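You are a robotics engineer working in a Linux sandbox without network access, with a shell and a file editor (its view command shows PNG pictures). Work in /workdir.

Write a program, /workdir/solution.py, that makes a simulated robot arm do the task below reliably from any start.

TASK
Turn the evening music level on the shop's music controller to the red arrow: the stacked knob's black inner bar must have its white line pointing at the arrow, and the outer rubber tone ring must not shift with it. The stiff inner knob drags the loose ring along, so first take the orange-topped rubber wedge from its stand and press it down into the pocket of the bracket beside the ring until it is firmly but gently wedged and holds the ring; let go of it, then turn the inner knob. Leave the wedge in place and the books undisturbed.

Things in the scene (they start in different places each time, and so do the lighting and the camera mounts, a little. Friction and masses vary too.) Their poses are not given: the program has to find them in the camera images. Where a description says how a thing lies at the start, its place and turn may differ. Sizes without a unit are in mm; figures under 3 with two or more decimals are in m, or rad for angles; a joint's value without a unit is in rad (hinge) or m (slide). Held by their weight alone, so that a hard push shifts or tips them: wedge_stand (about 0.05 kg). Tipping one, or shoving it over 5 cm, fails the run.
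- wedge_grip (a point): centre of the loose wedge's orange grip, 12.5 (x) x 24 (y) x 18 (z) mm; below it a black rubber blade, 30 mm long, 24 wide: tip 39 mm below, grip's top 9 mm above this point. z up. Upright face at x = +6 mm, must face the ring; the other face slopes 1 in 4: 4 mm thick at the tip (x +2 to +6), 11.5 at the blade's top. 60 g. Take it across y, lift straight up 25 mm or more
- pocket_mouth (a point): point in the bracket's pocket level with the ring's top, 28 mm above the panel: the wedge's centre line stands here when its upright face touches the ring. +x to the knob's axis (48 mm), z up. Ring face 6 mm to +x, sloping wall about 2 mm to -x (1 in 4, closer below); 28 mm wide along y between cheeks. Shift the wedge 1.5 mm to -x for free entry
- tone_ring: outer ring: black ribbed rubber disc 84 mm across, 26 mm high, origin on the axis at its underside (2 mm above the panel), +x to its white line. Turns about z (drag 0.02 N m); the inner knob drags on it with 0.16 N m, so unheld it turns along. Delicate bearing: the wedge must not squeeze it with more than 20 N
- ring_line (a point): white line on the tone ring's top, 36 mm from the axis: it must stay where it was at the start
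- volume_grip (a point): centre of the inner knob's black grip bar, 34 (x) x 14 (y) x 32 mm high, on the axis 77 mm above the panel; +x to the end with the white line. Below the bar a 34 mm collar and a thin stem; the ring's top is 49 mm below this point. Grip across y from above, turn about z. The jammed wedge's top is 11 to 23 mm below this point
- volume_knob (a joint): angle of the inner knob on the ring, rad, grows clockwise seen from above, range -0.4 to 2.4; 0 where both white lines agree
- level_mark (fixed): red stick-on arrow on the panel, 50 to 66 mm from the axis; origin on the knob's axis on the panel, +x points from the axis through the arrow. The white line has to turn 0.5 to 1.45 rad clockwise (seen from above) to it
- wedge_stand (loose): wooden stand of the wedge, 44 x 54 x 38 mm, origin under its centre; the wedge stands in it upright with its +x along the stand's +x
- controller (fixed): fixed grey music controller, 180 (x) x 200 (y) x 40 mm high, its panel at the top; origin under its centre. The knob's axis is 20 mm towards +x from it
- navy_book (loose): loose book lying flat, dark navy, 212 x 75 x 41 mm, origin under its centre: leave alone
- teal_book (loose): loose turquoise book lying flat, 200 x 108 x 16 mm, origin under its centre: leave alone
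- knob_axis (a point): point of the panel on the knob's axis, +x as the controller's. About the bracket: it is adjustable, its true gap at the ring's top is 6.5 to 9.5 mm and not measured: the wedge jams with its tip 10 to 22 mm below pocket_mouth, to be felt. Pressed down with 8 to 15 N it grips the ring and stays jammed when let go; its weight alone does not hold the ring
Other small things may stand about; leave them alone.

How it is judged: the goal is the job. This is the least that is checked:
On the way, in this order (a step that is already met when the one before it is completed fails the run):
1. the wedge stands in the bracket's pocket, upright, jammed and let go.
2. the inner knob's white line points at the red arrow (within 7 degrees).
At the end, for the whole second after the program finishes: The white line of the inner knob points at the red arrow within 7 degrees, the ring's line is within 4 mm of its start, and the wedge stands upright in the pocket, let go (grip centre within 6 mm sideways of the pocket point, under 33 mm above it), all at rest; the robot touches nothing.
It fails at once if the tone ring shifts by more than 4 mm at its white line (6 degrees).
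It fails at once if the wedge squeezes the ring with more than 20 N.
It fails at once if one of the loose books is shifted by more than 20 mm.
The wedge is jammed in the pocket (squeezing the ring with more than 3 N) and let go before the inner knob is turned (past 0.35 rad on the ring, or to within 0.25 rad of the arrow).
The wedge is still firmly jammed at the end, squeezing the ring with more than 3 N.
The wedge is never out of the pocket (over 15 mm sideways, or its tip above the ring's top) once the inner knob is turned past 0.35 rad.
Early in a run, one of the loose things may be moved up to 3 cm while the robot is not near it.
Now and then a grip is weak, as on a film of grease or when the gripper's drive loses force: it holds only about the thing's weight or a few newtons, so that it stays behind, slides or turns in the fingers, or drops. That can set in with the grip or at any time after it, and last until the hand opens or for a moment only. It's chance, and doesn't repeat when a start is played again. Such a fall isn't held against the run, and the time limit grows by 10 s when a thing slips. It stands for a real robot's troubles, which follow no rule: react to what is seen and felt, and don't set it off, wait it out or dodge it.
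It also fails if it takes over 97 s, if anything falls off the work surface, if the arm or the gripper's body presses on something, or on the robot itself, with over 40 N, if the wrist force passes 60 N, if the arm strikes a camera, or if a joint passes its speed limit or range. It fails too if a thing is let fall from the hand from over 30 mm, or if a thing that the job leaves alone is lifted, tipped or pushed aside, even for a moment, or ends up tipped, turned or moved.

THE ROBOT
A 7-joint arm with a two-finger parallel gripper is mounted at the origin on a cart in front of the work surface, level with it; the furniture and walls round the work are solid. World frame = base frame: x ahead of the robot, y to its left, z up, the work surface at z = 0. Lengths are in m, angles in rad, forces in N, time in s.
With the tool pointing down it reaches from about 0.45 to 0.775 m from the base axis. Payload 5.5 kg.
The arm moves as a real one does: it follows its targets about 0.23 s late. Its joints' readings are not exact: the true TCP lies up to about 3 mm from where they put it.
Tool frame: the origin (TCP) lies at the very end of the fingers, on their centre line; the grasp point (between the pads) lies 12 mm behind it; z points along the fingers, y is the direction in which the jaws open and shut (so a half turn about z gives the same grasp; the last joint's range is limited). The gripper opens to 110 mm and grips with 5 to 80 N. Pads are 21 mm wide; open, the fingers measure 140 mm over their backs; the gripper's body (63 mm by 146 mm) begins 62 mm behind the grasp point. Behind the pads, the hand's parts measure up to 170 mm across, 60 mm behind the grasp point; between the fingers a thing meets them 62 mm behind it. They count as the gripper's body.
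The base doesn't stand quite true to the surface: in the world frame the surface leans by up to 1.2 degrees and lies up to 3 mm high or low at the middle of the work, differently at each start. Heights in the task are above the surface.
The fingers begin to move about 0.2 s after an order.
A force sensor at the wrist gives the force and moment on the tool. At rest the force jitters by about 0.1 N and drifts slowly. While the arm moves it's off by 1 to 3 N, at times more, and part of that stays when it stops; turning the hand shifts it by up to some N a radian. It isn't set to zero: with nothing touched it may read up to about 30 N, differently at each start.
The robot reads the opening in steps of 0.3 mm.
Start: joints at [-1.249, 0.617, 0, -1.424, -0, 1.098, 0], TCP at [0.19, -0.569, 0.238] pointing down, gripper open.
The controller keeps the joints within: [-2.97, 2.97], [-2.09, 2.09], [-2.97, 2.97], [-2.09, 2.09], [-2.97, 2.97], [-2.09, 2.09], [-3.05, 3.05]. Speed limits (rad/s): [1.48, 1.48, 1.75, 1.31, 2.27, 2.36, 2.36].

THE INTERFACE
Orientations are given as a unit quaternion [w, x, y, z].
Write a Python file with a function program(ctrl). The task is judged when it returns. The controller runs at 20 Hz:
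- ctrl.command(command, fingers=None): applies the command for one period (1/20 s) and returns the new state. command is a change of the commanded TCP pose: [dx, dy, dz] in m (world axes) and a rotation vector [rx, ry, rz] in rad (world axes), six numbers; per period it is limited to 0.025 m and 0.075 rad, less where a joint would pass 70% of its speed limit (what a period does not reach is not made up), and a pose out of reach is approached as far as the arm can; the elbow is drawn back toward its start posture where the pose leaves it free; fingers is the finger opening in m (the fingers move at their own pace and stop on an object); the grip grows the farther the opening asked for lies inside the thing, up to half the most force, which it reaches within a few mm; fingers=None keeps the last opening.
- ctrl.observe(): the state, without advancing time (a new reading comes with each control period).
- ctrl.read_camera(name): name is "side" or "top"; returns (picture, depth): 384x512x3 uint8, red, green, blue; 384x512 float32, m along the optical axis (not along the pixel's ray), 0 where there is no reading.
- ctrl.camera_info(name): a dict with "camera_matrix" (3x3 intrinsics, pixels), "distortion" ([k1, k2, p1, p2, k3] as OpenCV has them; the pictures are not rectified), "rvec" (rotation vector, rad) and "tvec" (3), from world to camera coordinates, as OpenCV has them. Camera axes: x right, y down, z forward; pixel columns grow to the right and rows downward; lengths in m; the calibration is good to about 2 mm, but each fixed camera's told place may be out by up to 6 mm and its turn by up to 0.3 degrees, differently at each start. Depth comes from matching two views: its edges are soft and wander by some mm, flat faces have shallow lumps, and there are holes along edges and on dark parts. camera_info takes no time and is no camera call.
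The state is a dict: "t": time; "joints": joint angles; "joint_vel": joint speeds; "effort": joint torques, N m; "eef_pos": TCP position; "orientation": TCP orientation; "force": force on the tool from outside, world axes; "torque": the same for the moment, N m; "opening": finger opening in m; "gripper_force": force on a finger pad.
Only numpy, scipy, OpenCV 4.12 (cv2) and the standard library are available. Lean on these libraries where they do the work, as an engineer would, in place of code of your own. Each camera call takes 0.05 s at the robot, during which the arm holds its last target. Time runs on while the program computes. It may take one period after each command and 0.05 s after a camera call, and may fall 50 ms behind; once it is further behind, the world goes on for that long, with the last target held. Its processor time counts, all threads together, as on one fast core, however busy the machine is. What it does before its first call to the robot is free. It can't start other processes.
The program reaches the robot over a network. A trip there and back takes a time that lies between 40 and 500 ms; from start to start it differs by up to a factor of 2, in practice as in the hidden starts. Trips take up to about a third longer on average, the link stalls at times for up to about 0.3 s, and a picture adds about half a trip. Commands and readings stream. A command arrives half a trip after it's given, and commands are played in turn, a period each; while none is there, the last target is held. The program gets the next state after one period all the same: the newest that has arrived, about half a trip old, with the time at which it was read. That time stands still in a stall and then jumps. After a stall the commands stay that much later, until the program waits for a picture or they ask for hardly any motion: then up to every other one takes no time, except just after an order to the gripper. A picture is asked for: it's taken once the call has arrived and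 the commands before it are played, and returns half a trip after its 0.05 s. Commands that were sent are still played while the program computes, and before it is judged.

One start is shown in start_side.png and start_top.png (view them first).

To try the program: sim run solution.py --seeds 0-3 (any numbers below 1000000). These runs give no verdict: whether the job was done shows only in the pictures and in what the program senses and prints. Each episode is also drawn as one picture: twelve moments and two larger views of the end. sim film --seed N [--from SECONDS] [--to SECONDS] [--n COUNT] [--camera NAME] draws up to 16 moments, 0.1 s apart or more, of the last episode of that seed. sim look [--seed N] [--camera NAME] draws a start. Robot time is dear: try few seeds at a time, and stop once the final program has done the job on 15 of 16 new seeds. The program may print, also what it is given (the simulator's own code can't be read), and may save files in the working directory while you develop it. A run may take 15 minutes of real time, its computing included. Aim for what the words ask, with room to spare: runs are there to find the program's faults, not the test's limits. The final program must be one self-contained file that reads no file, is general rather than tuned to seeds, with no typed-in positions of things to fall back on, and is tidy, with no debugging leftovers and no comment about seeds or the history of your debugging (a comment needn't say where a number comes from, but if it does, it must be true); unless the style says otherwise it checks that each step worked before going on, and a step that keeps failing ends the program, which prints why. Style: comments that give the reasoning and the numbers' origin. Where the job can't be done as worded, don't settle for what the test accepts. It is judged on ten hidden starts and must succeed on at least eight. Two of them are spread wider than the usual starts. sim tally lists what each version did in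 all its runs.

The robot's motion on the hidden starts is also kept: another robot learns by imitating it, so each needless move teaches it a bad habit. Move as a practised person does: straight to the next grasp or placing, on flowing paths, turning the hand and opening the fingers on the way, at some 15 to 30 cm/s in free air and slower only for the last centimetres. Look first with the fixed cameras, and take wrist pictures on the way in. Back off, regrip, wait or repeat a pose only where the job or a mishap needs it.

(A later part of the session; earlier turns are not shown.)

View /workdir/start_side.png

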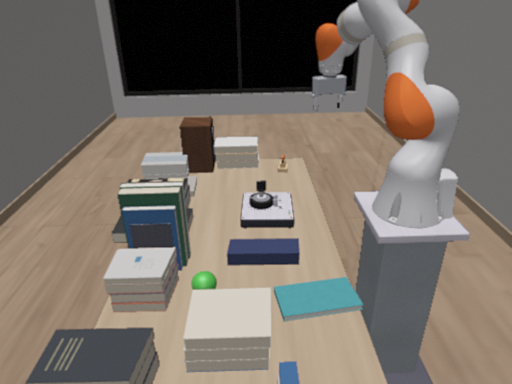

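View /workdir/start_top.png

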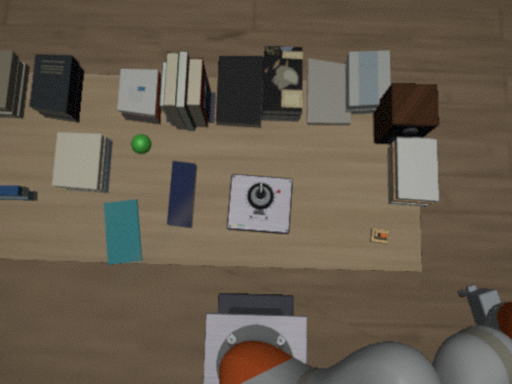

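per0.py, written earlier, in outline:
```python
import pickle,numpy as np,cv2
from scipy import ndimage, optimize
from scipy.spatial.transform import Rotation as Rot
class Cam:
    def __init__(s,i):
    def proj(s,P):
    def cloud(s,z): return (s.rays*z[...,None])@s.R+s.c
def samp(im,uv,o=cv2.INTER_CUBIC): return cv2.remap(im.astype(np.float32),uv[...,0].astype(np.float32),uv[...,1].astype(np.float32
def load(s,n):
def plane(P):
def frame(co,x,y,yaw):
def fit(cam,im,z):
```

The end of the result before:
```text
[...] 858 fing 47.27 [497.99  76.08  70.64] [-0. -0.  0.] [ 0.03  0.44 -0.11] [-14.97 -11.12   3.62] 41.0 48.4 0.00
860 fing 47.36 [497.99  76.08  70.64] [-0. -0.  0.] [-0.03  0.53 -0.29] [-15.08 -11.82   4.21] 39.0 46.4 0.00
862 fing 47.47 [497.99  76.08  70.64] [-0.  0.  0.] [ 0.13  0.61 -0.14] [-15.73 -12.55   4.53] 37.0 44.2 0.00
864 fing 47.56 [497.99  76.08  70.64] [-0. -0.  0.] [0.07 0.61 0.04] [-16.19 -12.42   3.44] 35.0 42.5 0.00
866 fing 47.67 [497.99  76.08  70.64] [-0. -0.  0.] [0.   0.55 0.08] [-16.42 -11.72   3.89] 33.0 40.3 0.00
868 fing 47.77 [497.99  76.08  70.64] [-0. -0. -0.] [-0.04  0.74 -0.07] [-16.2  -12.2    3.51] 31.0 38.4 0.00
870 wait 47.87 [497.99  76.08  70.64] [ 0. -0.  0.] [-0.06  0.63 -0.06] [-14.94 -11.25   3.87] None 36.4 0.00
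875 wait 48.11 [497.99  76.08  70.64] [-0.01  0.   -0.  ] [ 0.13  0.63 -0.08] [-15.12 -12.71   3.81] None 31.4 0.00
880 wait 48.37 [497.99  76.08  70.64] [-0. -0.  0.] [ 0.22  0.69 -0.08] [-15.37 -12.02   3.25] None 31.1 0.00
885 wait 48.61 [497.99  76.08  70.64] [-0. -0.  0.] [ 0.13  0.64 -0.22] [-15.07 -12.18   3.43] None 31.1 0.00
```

```bash
cd /workdir; cat > v4.py <<'E'
from per0 import *
import sys
d=pickle.load(open(sys.argv[1],'rb'))
A=[];B=[];C=[]
for tag,p,s in d['pics']:
    def crop(n,im,o=cv2.INTER_CUBIC):
        cam=Cam(d['info'][n]);uv=cam.proj(s['eef_pos']+[0,0,.05]);u,v=np.meshgrid(np.arange(-30,30,.125),np.arange(-40,40,.125))
        return samp(im,np.dstack([u,v])+uv,o)
    A.append(crop('top',p['top'][0]));B.append(crop('side',p['side'][0]))
    cam=Cam(d['info']['side']);y=cam.cloud(p['side'][1])[...,1]-s['eef_pos'][1]
    C.append(cv2.applyColorMap(np.clip((crop('side',y,0)+.1)/.2*255,0,255).astype(np.uint8),cv2.COLORMAP_TURBO)[...,::-1])
f=lambda x:np.clip(x,0,255).astype(np.uint8)[...,::-1]
cv2.imwrite('pics/a.png',f(np.vstack([np.hstack(X[:4]) for X in (A,B,C)])));cv2.imwrite('pics/b.png',f(np.vstack([np.hstack(X[4:8]) for X in (A,B,C)])))
E
python3 v4.py data/e1_554.pkl
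```

View /workdir/pics/a.png

View /workdir/pics/b.png

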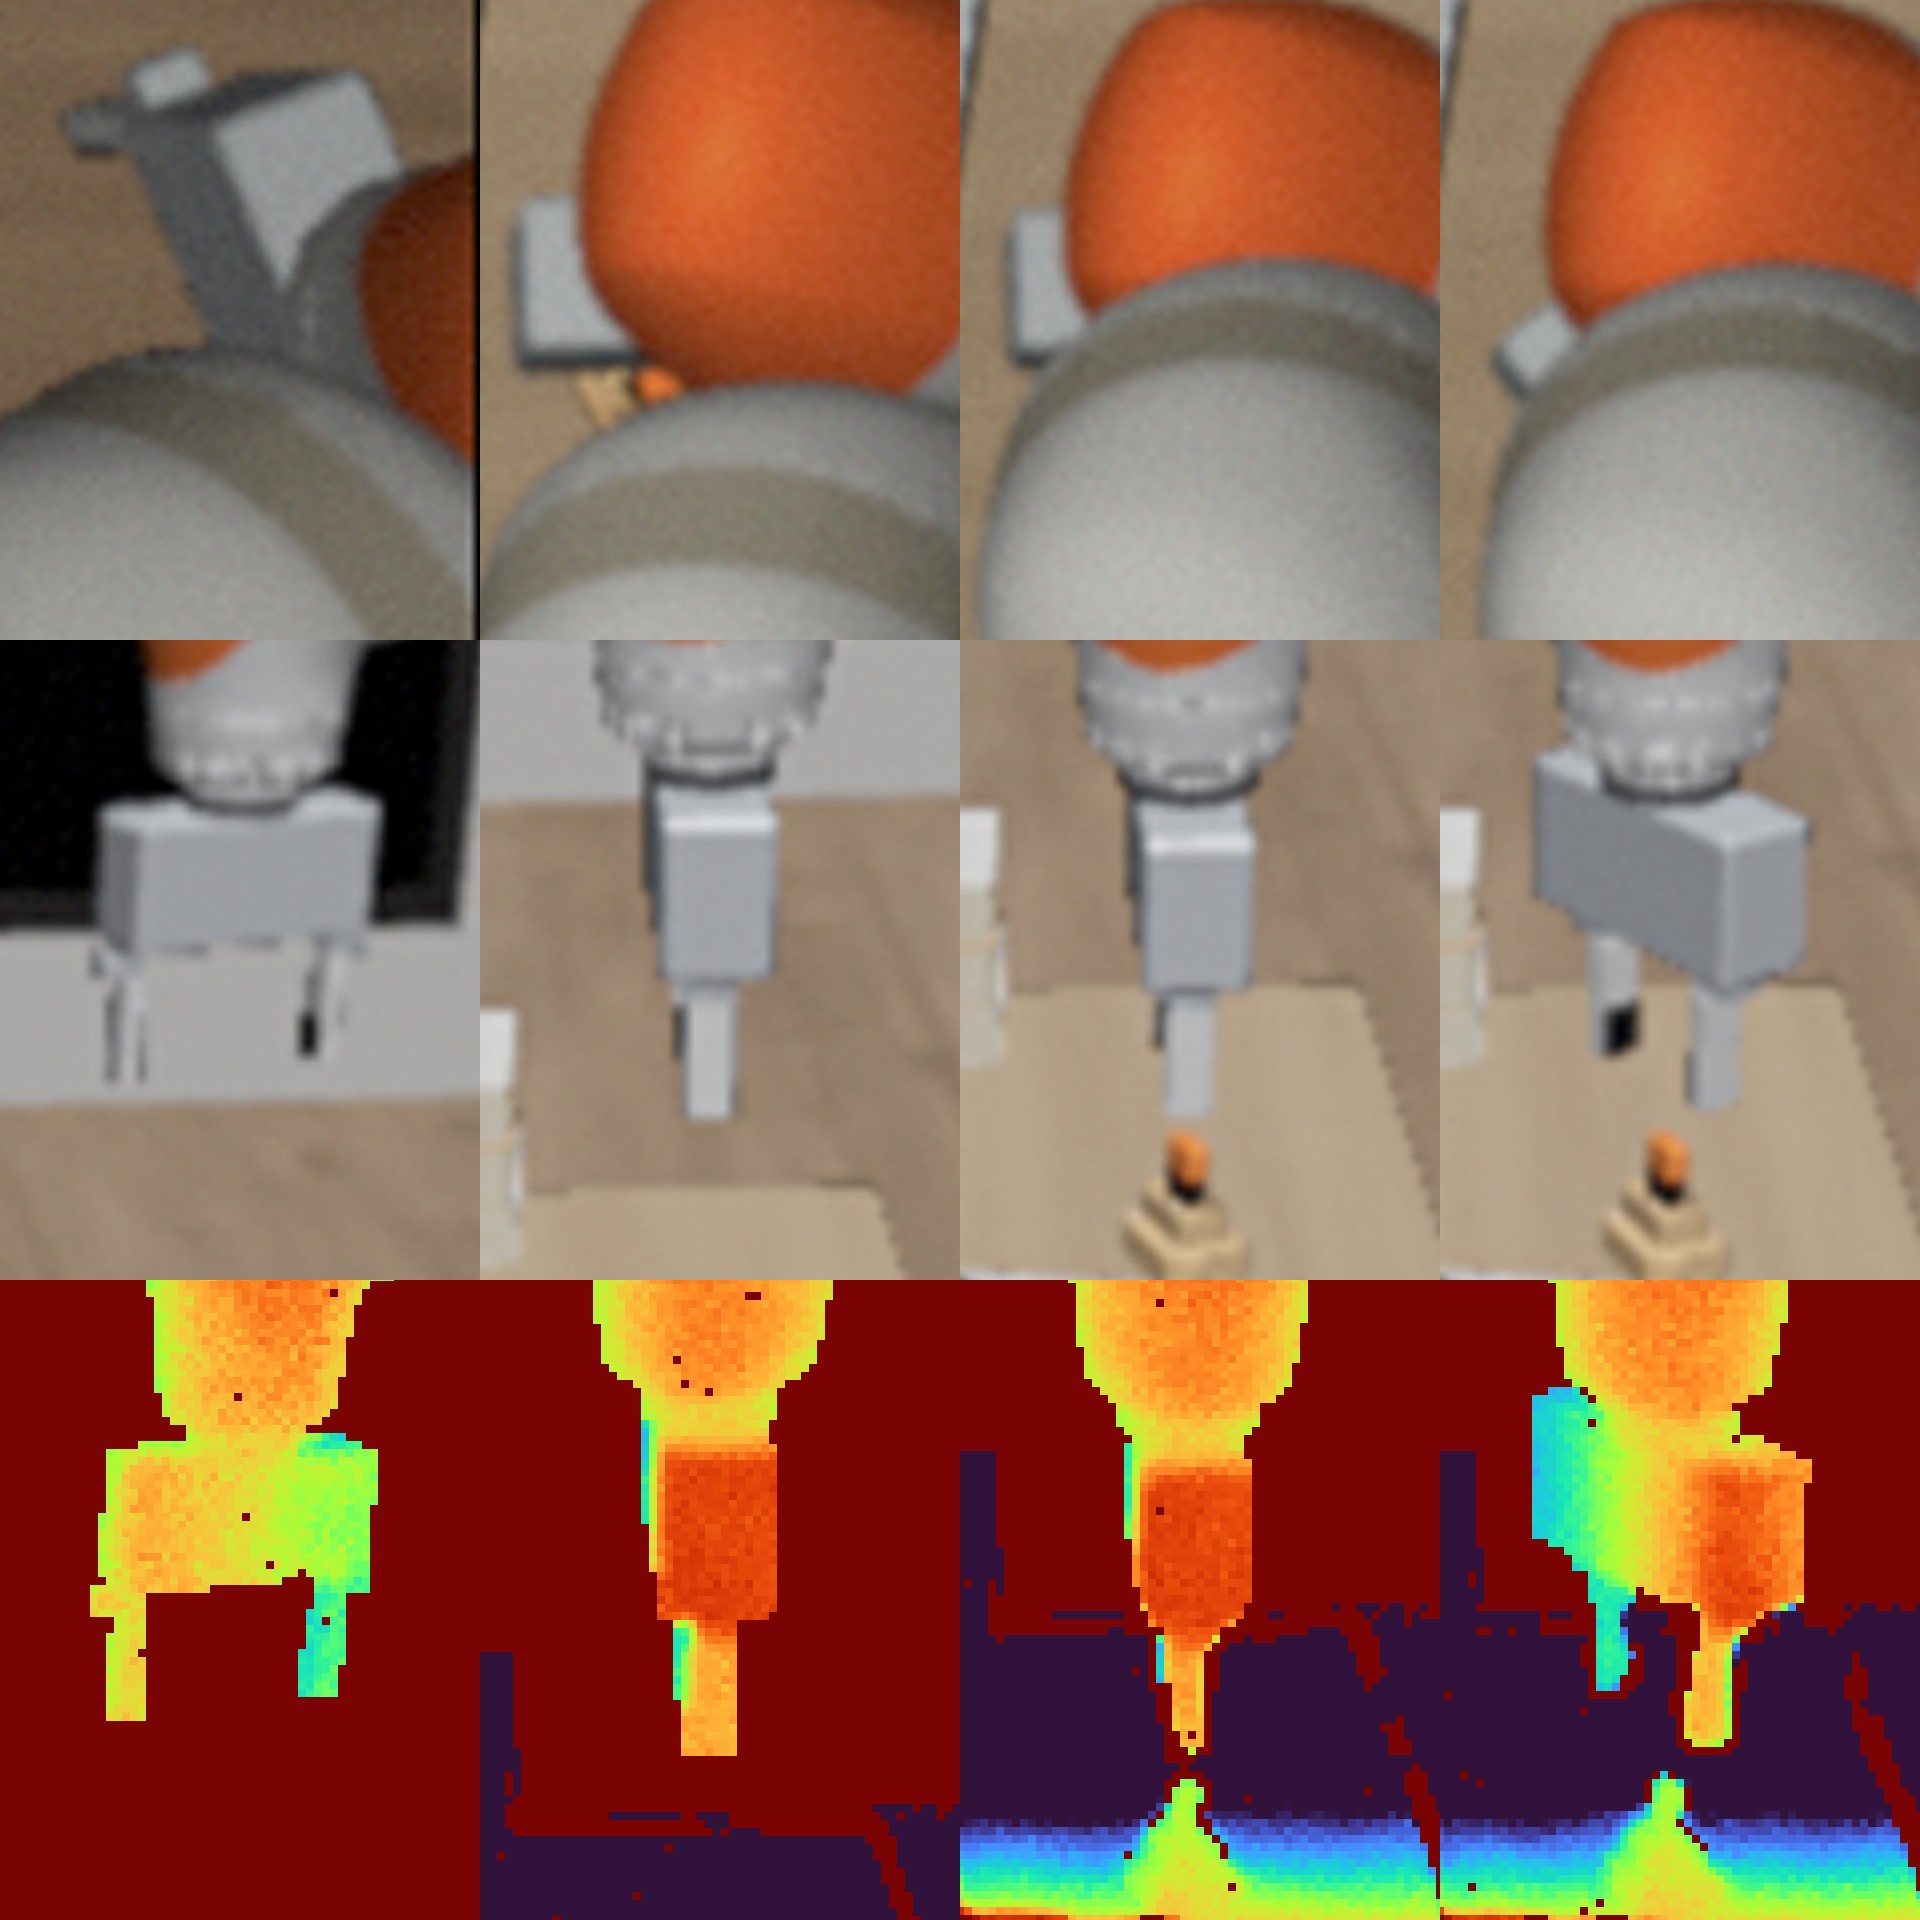

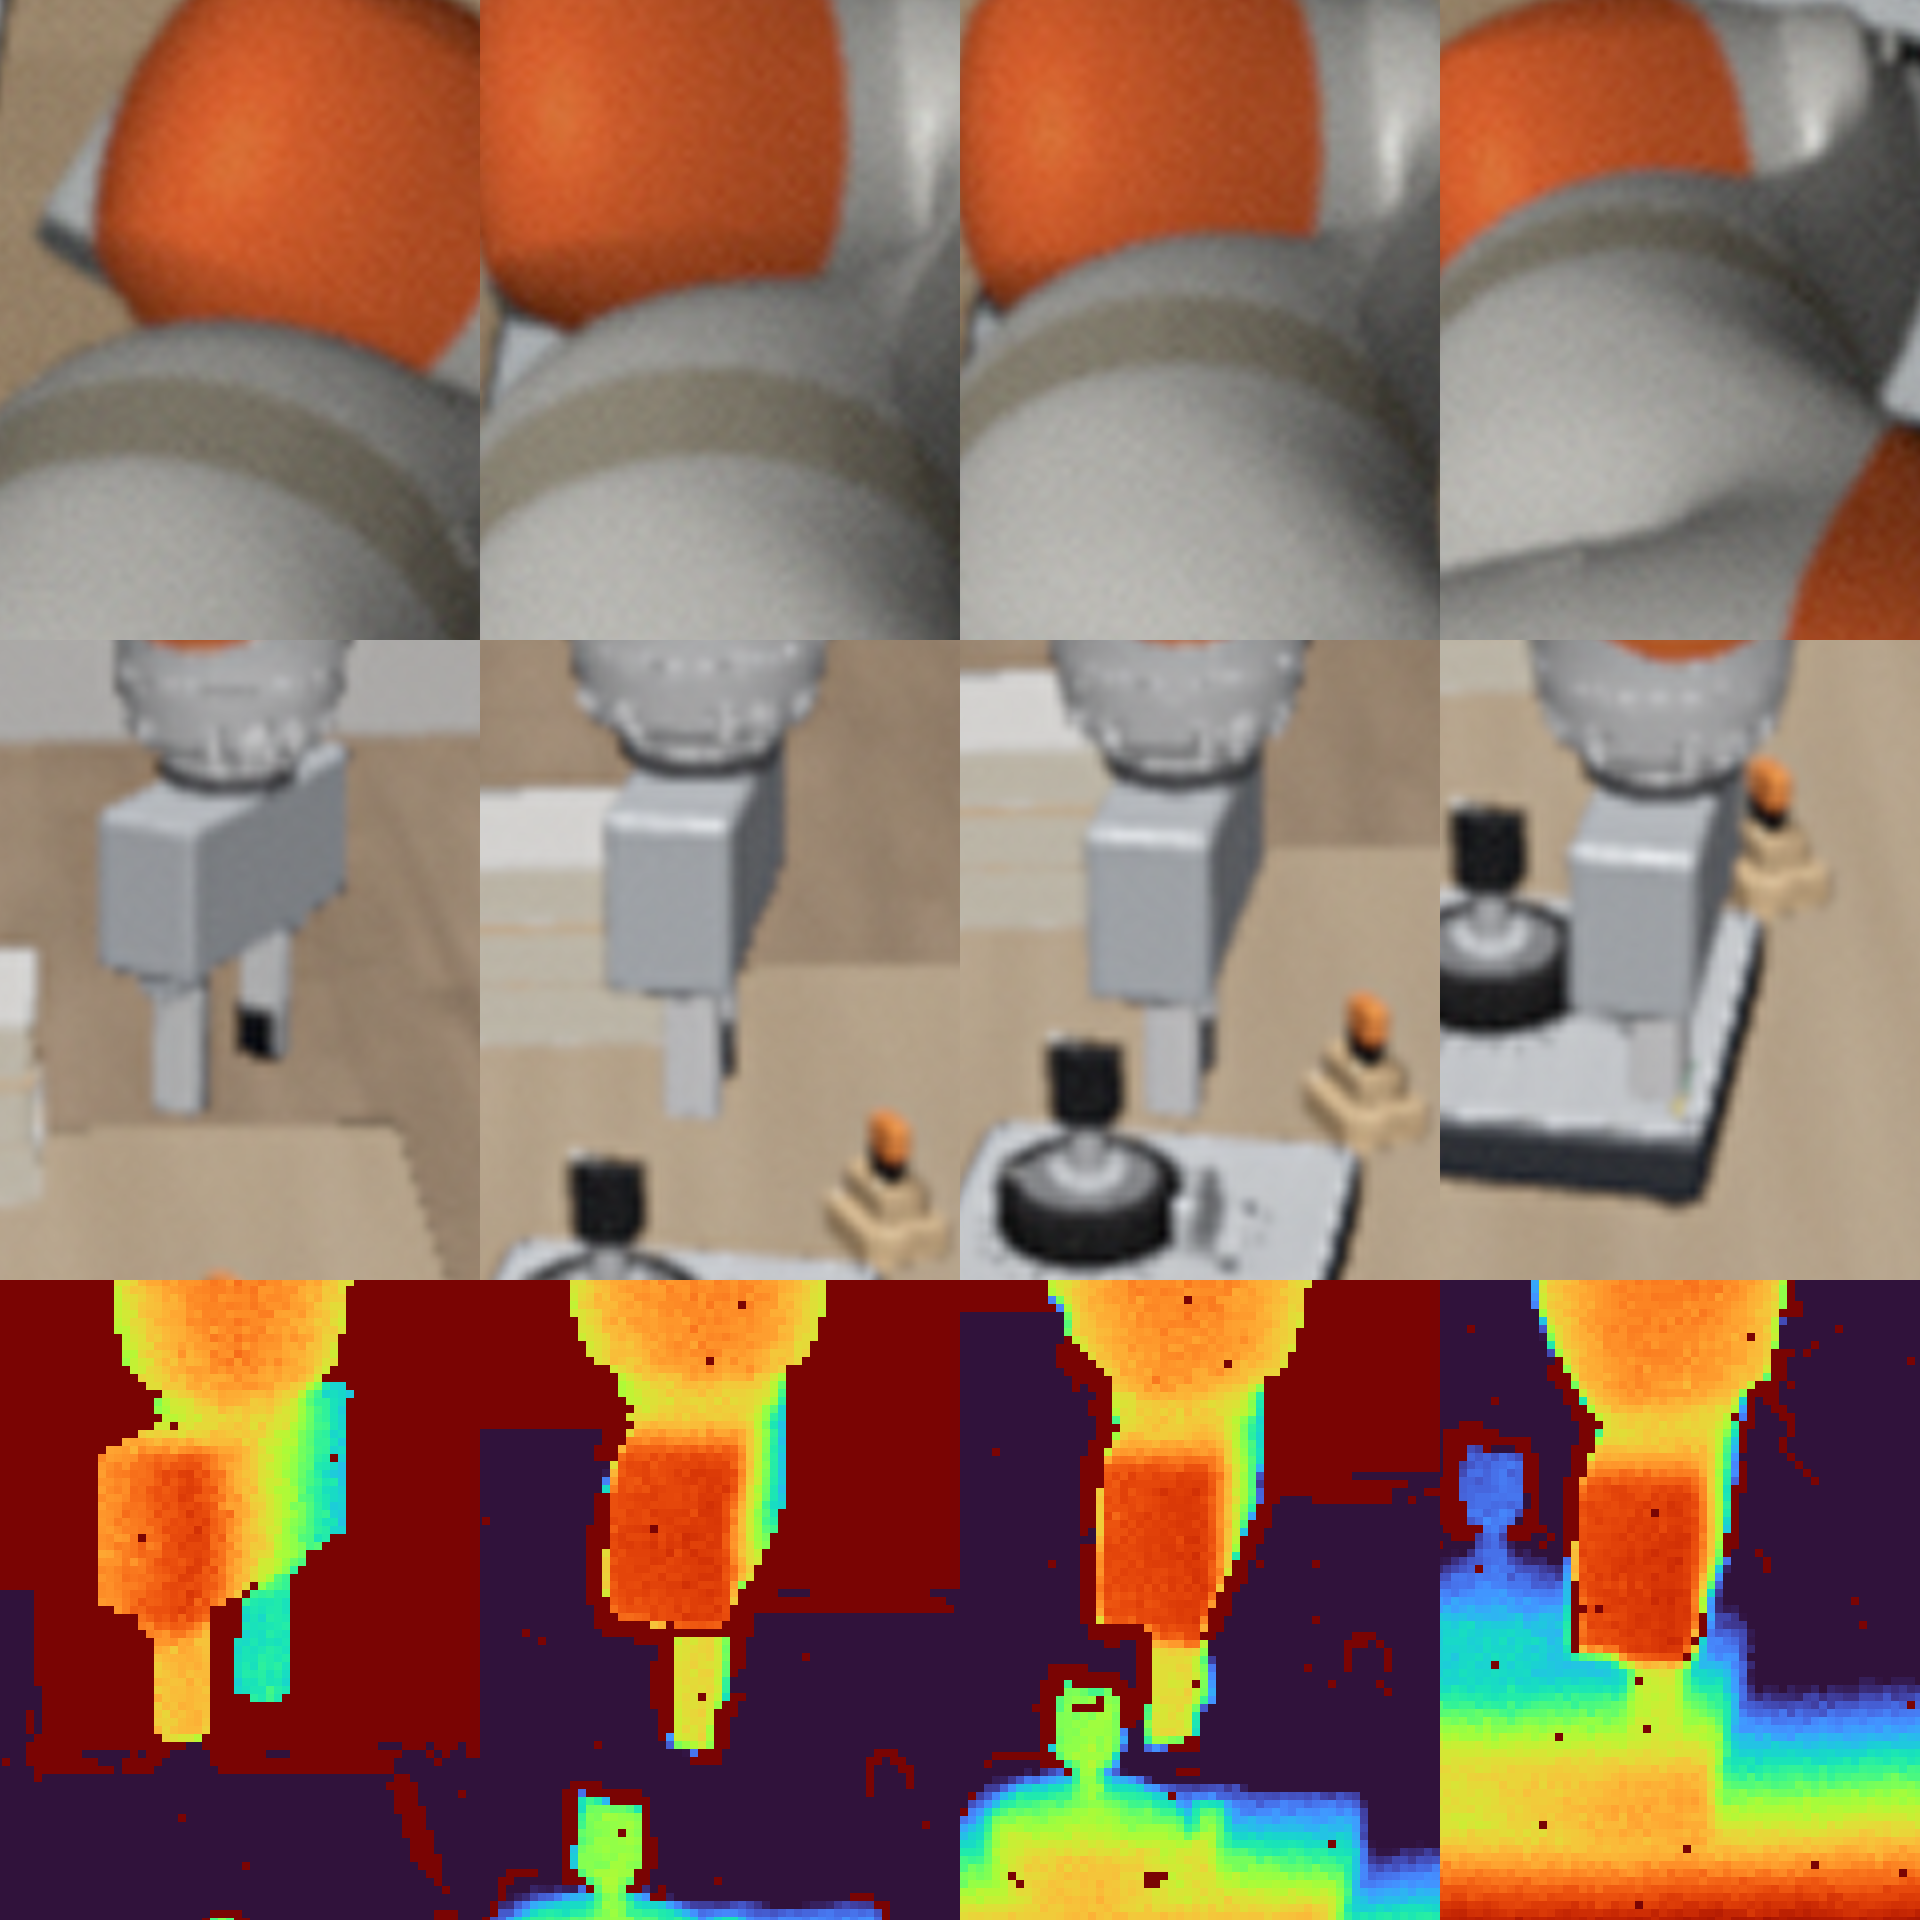

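```bash
cd /workdir; cat > fit0.py <<'E'
from per0 import *
import time
def prism(bot,top,round_=False):
    bot,top=np.array(bot,float),np.array(top,float);n=len(bot)
    sides=[np.array([bot[i],bot[(i+1)%n],top[(i+1)%n],top[i]]) for i in range(n)]
    return [sides,[top]] if round_ else [[s] for s in sides]+[[top]]
def rect(x0,x1,y,z): return [(x0,-y,z),(x1,-y,z),(x1,y,z),(x0,y,z)]
def box(hx,hy,z0,z1,x=0,y=0): return prism(np.add(rect(-hx,hx,hy,z0),(x,y,0)),np.add(rect(-hx,hx,hy,z1),(x,y,0)))
def cyl(r,z0,z1,x=0):
    a=np.arange(24)*np.pi/12;r*=1.006
    return prism(*[np.c_[x+r*np.cos(a),r*np.sin(a),np.full(24,z)] for z in (z0,z1)],True)
S=8
class Patch:
    def __init__(s,cam,im,faces,R,t,margin=3,bg=None,blur=.6):
        s.cam=cam;s.blur=blur;uv=cam.proj(np.vstack([p for f in faces for p in f])*1e-3@R.T+t)
        s.o=np.maximum(np.floor(uv.min(0))-margin-2,0).astype(int);e=np.minimum(np.ceil(uv.max(0))+margin+3,(512,384)).astype(int)
        s.sl=np.s_[s.o[1]:e[1],s.o[0]:e[0]];s.im=im[s.sl].astype(np.float32);s.h,s.w=s.im.shape[:2]
        s.idx=np.arange(s.h*s.w).reshape(s.h,s.w).repeat(S,0).repeat(S,1);s.bg=None if bg is None else bg[s.sl]
        s.m=ndimage.binary_dilation(s.cover(faces,R,t)[...,0]<.5,iterations=margin)
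    def cover(s,faces,R,t):
        lab=np.zeros(s.idx.shape,np.uint8);polys=[p for f in faces for p in f];ids=[k+1 for k,f in enumerate(faces) for p in f]
        uv=np.rint(((s.cam.proj(np.vstack(polys)*1e-3@R.T+t)-s.o+.5)*S-.5)*16).astype(np.int32);i=0
        for p,k in zip(polys,ids):
            q=uv[i:i+len(p)];i+=len(p)
            if cv2.contourArea(q,True)<0:cv2.fillConvexPoly(lab,q,k,8,4)
        L=len(faces)+1;c=np.bincount((s.idx*L+lab).ravel(),minlength=s.h*s.w*L).reshape(s.h,s.w,L).astype(np.float32)/S**2
        return cv2.GaussianBlur(c,(5,5),s.blur)
    def res(s,faces,R,t,show=False):
        c=s.cover(faces,R,t);A=c[s.m].astype(float);b=s.im[s.m]
        if s.bg is not None:b=b-A[:,:1]*s.bg[s.m];A=A[:,1:]
        w=np.ones((len(A),1))
        for k in range(2):
            col=np.linalg.solve(A.T@(A*w)+.05*np.eye(A.shape[1]),(A*w).T@b+.05*b.mean(0));r=b-A@col;w=1/(1+(r*r).mean(1,keepdims=True)/100)
        if show:
            o=s.im*.3;o[s.m]=s.im[s.m]-r;d=o*0;d[s.m]=128+3*r
            return cv2.resize(np.hstack([s.im,o,d]),None,fx=8,fy=8,interpolation=0)
        return r.ravel()
def solve(fun,x0,step,n=12,scale=8):
    step=np.array(step,float);x0=np.array(x0,float);f=lambda u:fun(x0+u*step)
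    jac=lambda u:np.array([f(u+e/2)-f(u-e/2) for e in np.eye(len(u))]).T
    r=optimize.least_squares(f,np.zeros(len(x0)),jac,loss='soft_l1',f_scale=scale,max_nfev=n,ftol=1e-3)
    return x0+r.x*step,r.fun.std()
def tile(ims,n):
    H=max(i.shape[0] for i in ims);W=max(i.shape[1] for i in ims);o=np.zeros((H*(-(-len(ims)//n)),W*n,3))
    for k,i in enumerate(ims):o[k//n*H:k//n*H+i.shape[0],k%n*W:k%n*W+i.shape[1]]=i
    return np.clip(o,0,255).astype(np.uint8)[...,::-1]
def wedge(z=0,x=0): return prism(rect(x+2,x+6,12,z-39),rect(x-5.5,x+6,12,z-9))+box(6.25,12,z-9,z+9,x-.25)
def stand(hb=14,ux=13,uy=19,hg=57,wx=0,ox=0,hu=38):
    k=np.clip((hg-9-hu)/30,0,1)
    return box(22,27,0,hb)+box(ux,uy,hb,hu,ox)+prism(rect(wx-5.5+7.5*k,wx+6,12,hu),rect(wx-5.5,wx+6,12,hg-9))+box(6.25,12,hg-9,hg+9,wx-.25)
def controller(px=86.4,py=95.9,cap=32,z0=4):
    return box(90,100,z0,39.9)+[[np.array(rect(-px,px,py,40.))]]+cyl(42,42,68,20)+cyl(cap,68,68.3,20)[1:]+cyl(17,68,68.6,20)[1:]+cyl(7,68,95,20)[:1]+cyl(17,95,101,20)+box(17,7,101,133,20)
def hand(op,hx=25,hy=73,z0=74,z1=146,fx=10.5,fy=12,fz=0,ox=0):
    return box(fx,fy/2,fz,z0,0,-op/2-fy/2)+box(fx,fy/2,fz,z0,0,op/2+fy/2)+box(hx,hy,z0,z1,ox)
E
cat > f1.py <<'E'
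from fit0 import *
ims=[];ims2=[];out={}
for s in range(6):
    cam,im,z,zs=load(s,'top');co,p,e,P=fit(cam,im,z)
    f=im;m=(f[...,0]>150)&(f[...,2]<.42*f[...,0])&(f[...,1]>.4*f[...,0])&(P[...,0]>.3)&(P[...,0]<.75)&(P[...,2]<.1)&(P[...,2]>.03)
    w=np.median(P[m],0);ev=np.linalg.eigh(np.cov(cam.rays[m][:,:2].T))[1][:,1];wy=-np.arctan(ev[1]/ev[0])
    F={};V={}
    for n in('top','side'):
        cam,im,z,zs=load(s,n);co,h=plane(cam.cloud(z));x=p[:3];V[n]=cam,im
        for it in range(2):
            t0=time.time();pa=Patch(cam,im,controller(),*frame(co,*x),margin=2);x,e=solve(lambda x:pa.res(controller(),*frame(co,*x)),x,[.001,.001,.01])
        print(s,n,x-p[:3],e,time.time()-t0);F[n]=frame(co,*x)
        y,e=solve(lambda y:pa.res(controller(*y[3:7]),frame(co,*y[:3])[0]*y[7],frame(co,*y[:3])[1]),[*x,86.4,95.9,32,4,1],[.001,.001,.01,1,1,1,1,.01]);print('    ',y[:3]-x,y[3:],e)
        ims.append(pa.res(controller(),*F[n],True))
    l=(w-F['top'][1])@F['top'][0];x=[l[0],l[1],wy-p[2]]
    def pose(n,x):R,c=F[n];return R@Rot.from_euler('z',x[2]).as_matrix(),c+R@[x[0],x[1],0]
    for n in('top','side'):
        for it in range(2):
            pa=Patch(*V[n],stand(),*pose(n,x),margin=2);x,e=solve(lambda x:pa.res(stand(),*pose(n,x)),x,[.001,.001,.03])
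        print('   wedge',n,x,e);out[s,n]=(pa,F[n],x)
cv2.imwrite('pics/a.png',tile(ims[:4],1))
def pose(F,x):R,c=F;return R@Rot.from_euler('z',x[2]).as_matrix(),c+R@[x[0],x[1],0]
g=np.array([14,13,19,57,0,0,38.])
for it in range(4):
    g,e=solve(lambda g:np.concatenate([pa.res(stand(*g),*pose(F,x)) for pa,F,x in out.values()]),g,[1]*7);print(g,e)
    for k,(pa,F,x) in out.items():out[k]=pa,F,solve(lambda x:pa.res(stand(*g),*pose(F,x)),x,[.001,.001,.03])[0]
for s in range(6):print(out[s,'top'][2],out[s,'side'][2]-out[s,'top'][2])
for b in (.4,.5,.6,.7,.8,.9):
    for pa,F,x in out.values():pa.blur=b
    print(b,np.concatenate([pa.res(stand(*g),*pose(F,x)) for pa,F,x in out.values()]).std())
for pa,F,x in out.values():pa.blur=.6
cv2.imwrite('pics/b.png',tile([pa.res(stand(*g),*pose(F,x),True) for pa,F,x in out.values()],2))
E
OMP_NUM_THREADS=1 python3 f1.py
```

View /workdir/pics/a.png

View /workdir/pics/b.png

```text
0 top [0.0004 0.0001 0.0006] 14.8193426680736 0.05737161636352539
     [0.     0.0001 0.    ] [86.9881 96.6463 30.3396  9.1478  0.9904] 14.024492348887394
0 side [-0.004   0.0027  0.0029] 23.577101685022868 0.03438925743103027
     [-0.0007  0.0039 -0.0003] [89.9416 93.6484 31.2533  7.0584  0.9704] 19.265249460131955
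   wedge top [-0.1361  0.2321 -0.1104] 10.04425030752395
   wedge side [-0.1373  0.2284 -0.0776] 11.733436316615531
1 top [0.0004 0.0002 0.0018] 12.839333373825674 0.0519711971282959
     [ 0.0001  0.     -0.0018] [87.4704 97.1117 30.6256  5.076   0.9857] 11.860916688180302
1 side [ 0.0025 -0.0125 -0.003 ] 20.520147790157573 0.037546634674072266
     [0.001  0.0033 0.0013] [89.9309 80.8429 31.4916  7.1038  0.977 ] 17.852092258055638
   wedge top [-0.043   0.1952 -0.3562] 9.274818364374298
   wedge side [-0.0451  0.1942 -0.3194] 23.439664948084886
2 top [ 0.0005 -0.0001 -0.0003] 13.997409681780473 0.05132651329040527
     [ 0.0001  0.0001 -0.0003] [87.1197 96.9254 30.5542  4.3018  0.9872] 13.113517628780883
2 side [ 0.0042 -0.0022  0.0007] 21.14354740253302 0.04997658729553223
     [-0.0009  0.0023 -0.0044] [90.2613 99.1695 31.1497  6.6569  0.976 ] 17.541107263880065
   wedge top [-0.0803 -0.1949  0.5645] 10.733697290922837
   wedge side [-0.0803 -0.1965  0.5091] 9.327898087611453
3 top [0.0006 0.0001 0.0009] 14.903211146081365 0.04494166374206543
     [ 0.0001 -0.      0.0004] [87.3815 96.9308 30.7868  5.8831  0.987 ] 13.921644330280674
3 side [-0.0009  0.0044 -0.0122] 20.700633800992428 0.02815103530883789
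     [ 0.0007 -0.0012  0.0089] [ 88.1651 107.7208  30.042    4.5157   0.9793] 13.8142415800422
   wedge top [-0.1563 -0.2482 -0.7805] 16.196249364826524
   wedge side [-0.1541 -0.2515 -0.0794] 10.384827263389749
4 top [ 0.0007 -0.0001 -0.0006] 12.937905506381863 0.04232048988342285
     [0.     0.0001 0.0007] [87.1348 96.8275 30.7834  7.0779  0.9877] 11.903217288349571
4 side [ 0.0087 -0.0102  0.0026] 25.740885707012037 0.04767036437988281
     [-0.0008  0.0011  0.0016] [ 90.0706 104.7603  31.5591   5.1547   0.972 ] 21.91752354377728
   wedge top [-0.183   0.3329  0.8907] 8.475059368468726
   wedge side [-0.1858  0.3307  0.9118] 13.450839090319514
5 top [0.0009 0.0001 0.0002] 13.081806598010687 0.04673647880554199
     [-0.      0.0001  0.0003] [87.3749 96.8278 30.7819  6.4957  0.9861] 11.956067338386314
5 side [ 0.0016 -0.0022  0.0046] 22.467978662920753 0.035881996154785156
     [-0.0005 -0.0008 -0.0008] [ 87.3588 107.2603  30.5146   4.1923   0.9787] 16.132251619704228
   wedge top [-0.0689 -0.356  -0.1642] 9.05814172361147
   wedge side [-0.0686 -0.3594 -0.1395] 16.534866817772677
[15.7624 11.5507 18.8543 54.9726 -1.4061  0.4211 34.1086] 11.592830568246464
[15.7625 11.5505 18.8543 54.9726 -1.4064  0.4213 34.1086] 11.24578256482144
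[15.7625 11.5505 18.8543 54.9726 -1.4064  0.4213 34.1086] 11.242177449423604
[15.7625 11.5505 18.8543 54.9726 -1.4064  0.4213 34.1086] 11.242177449423604
[-0.1361  0.2321 -0.1104] [-0.0013 -0.0033  0.0401]
[-0.043   0.1952 -0.3562] [-0.0014 -0.001   0.0003]
[-0.0785 -0.1935  0.5821] [-0.0001 -0.0057 -0.017 ]
[-0.1558 -0.2488 -0.8477] [ 0.0026 -0.0026  0.7545]
[-0.1832  0.3324  0.89  ] [-0.0024 -0.0017  0.0233]
[-0.0692 -0.3556 -0.1619] [-0.0003 -0.0029  0.0126]
0.4 12.531149894904358
0.5 11.802350911672502
0.6 11.242177449423604
0.7 10.968797183275946
0.8 10.917505550988873
0.9 11.022663069159263
```

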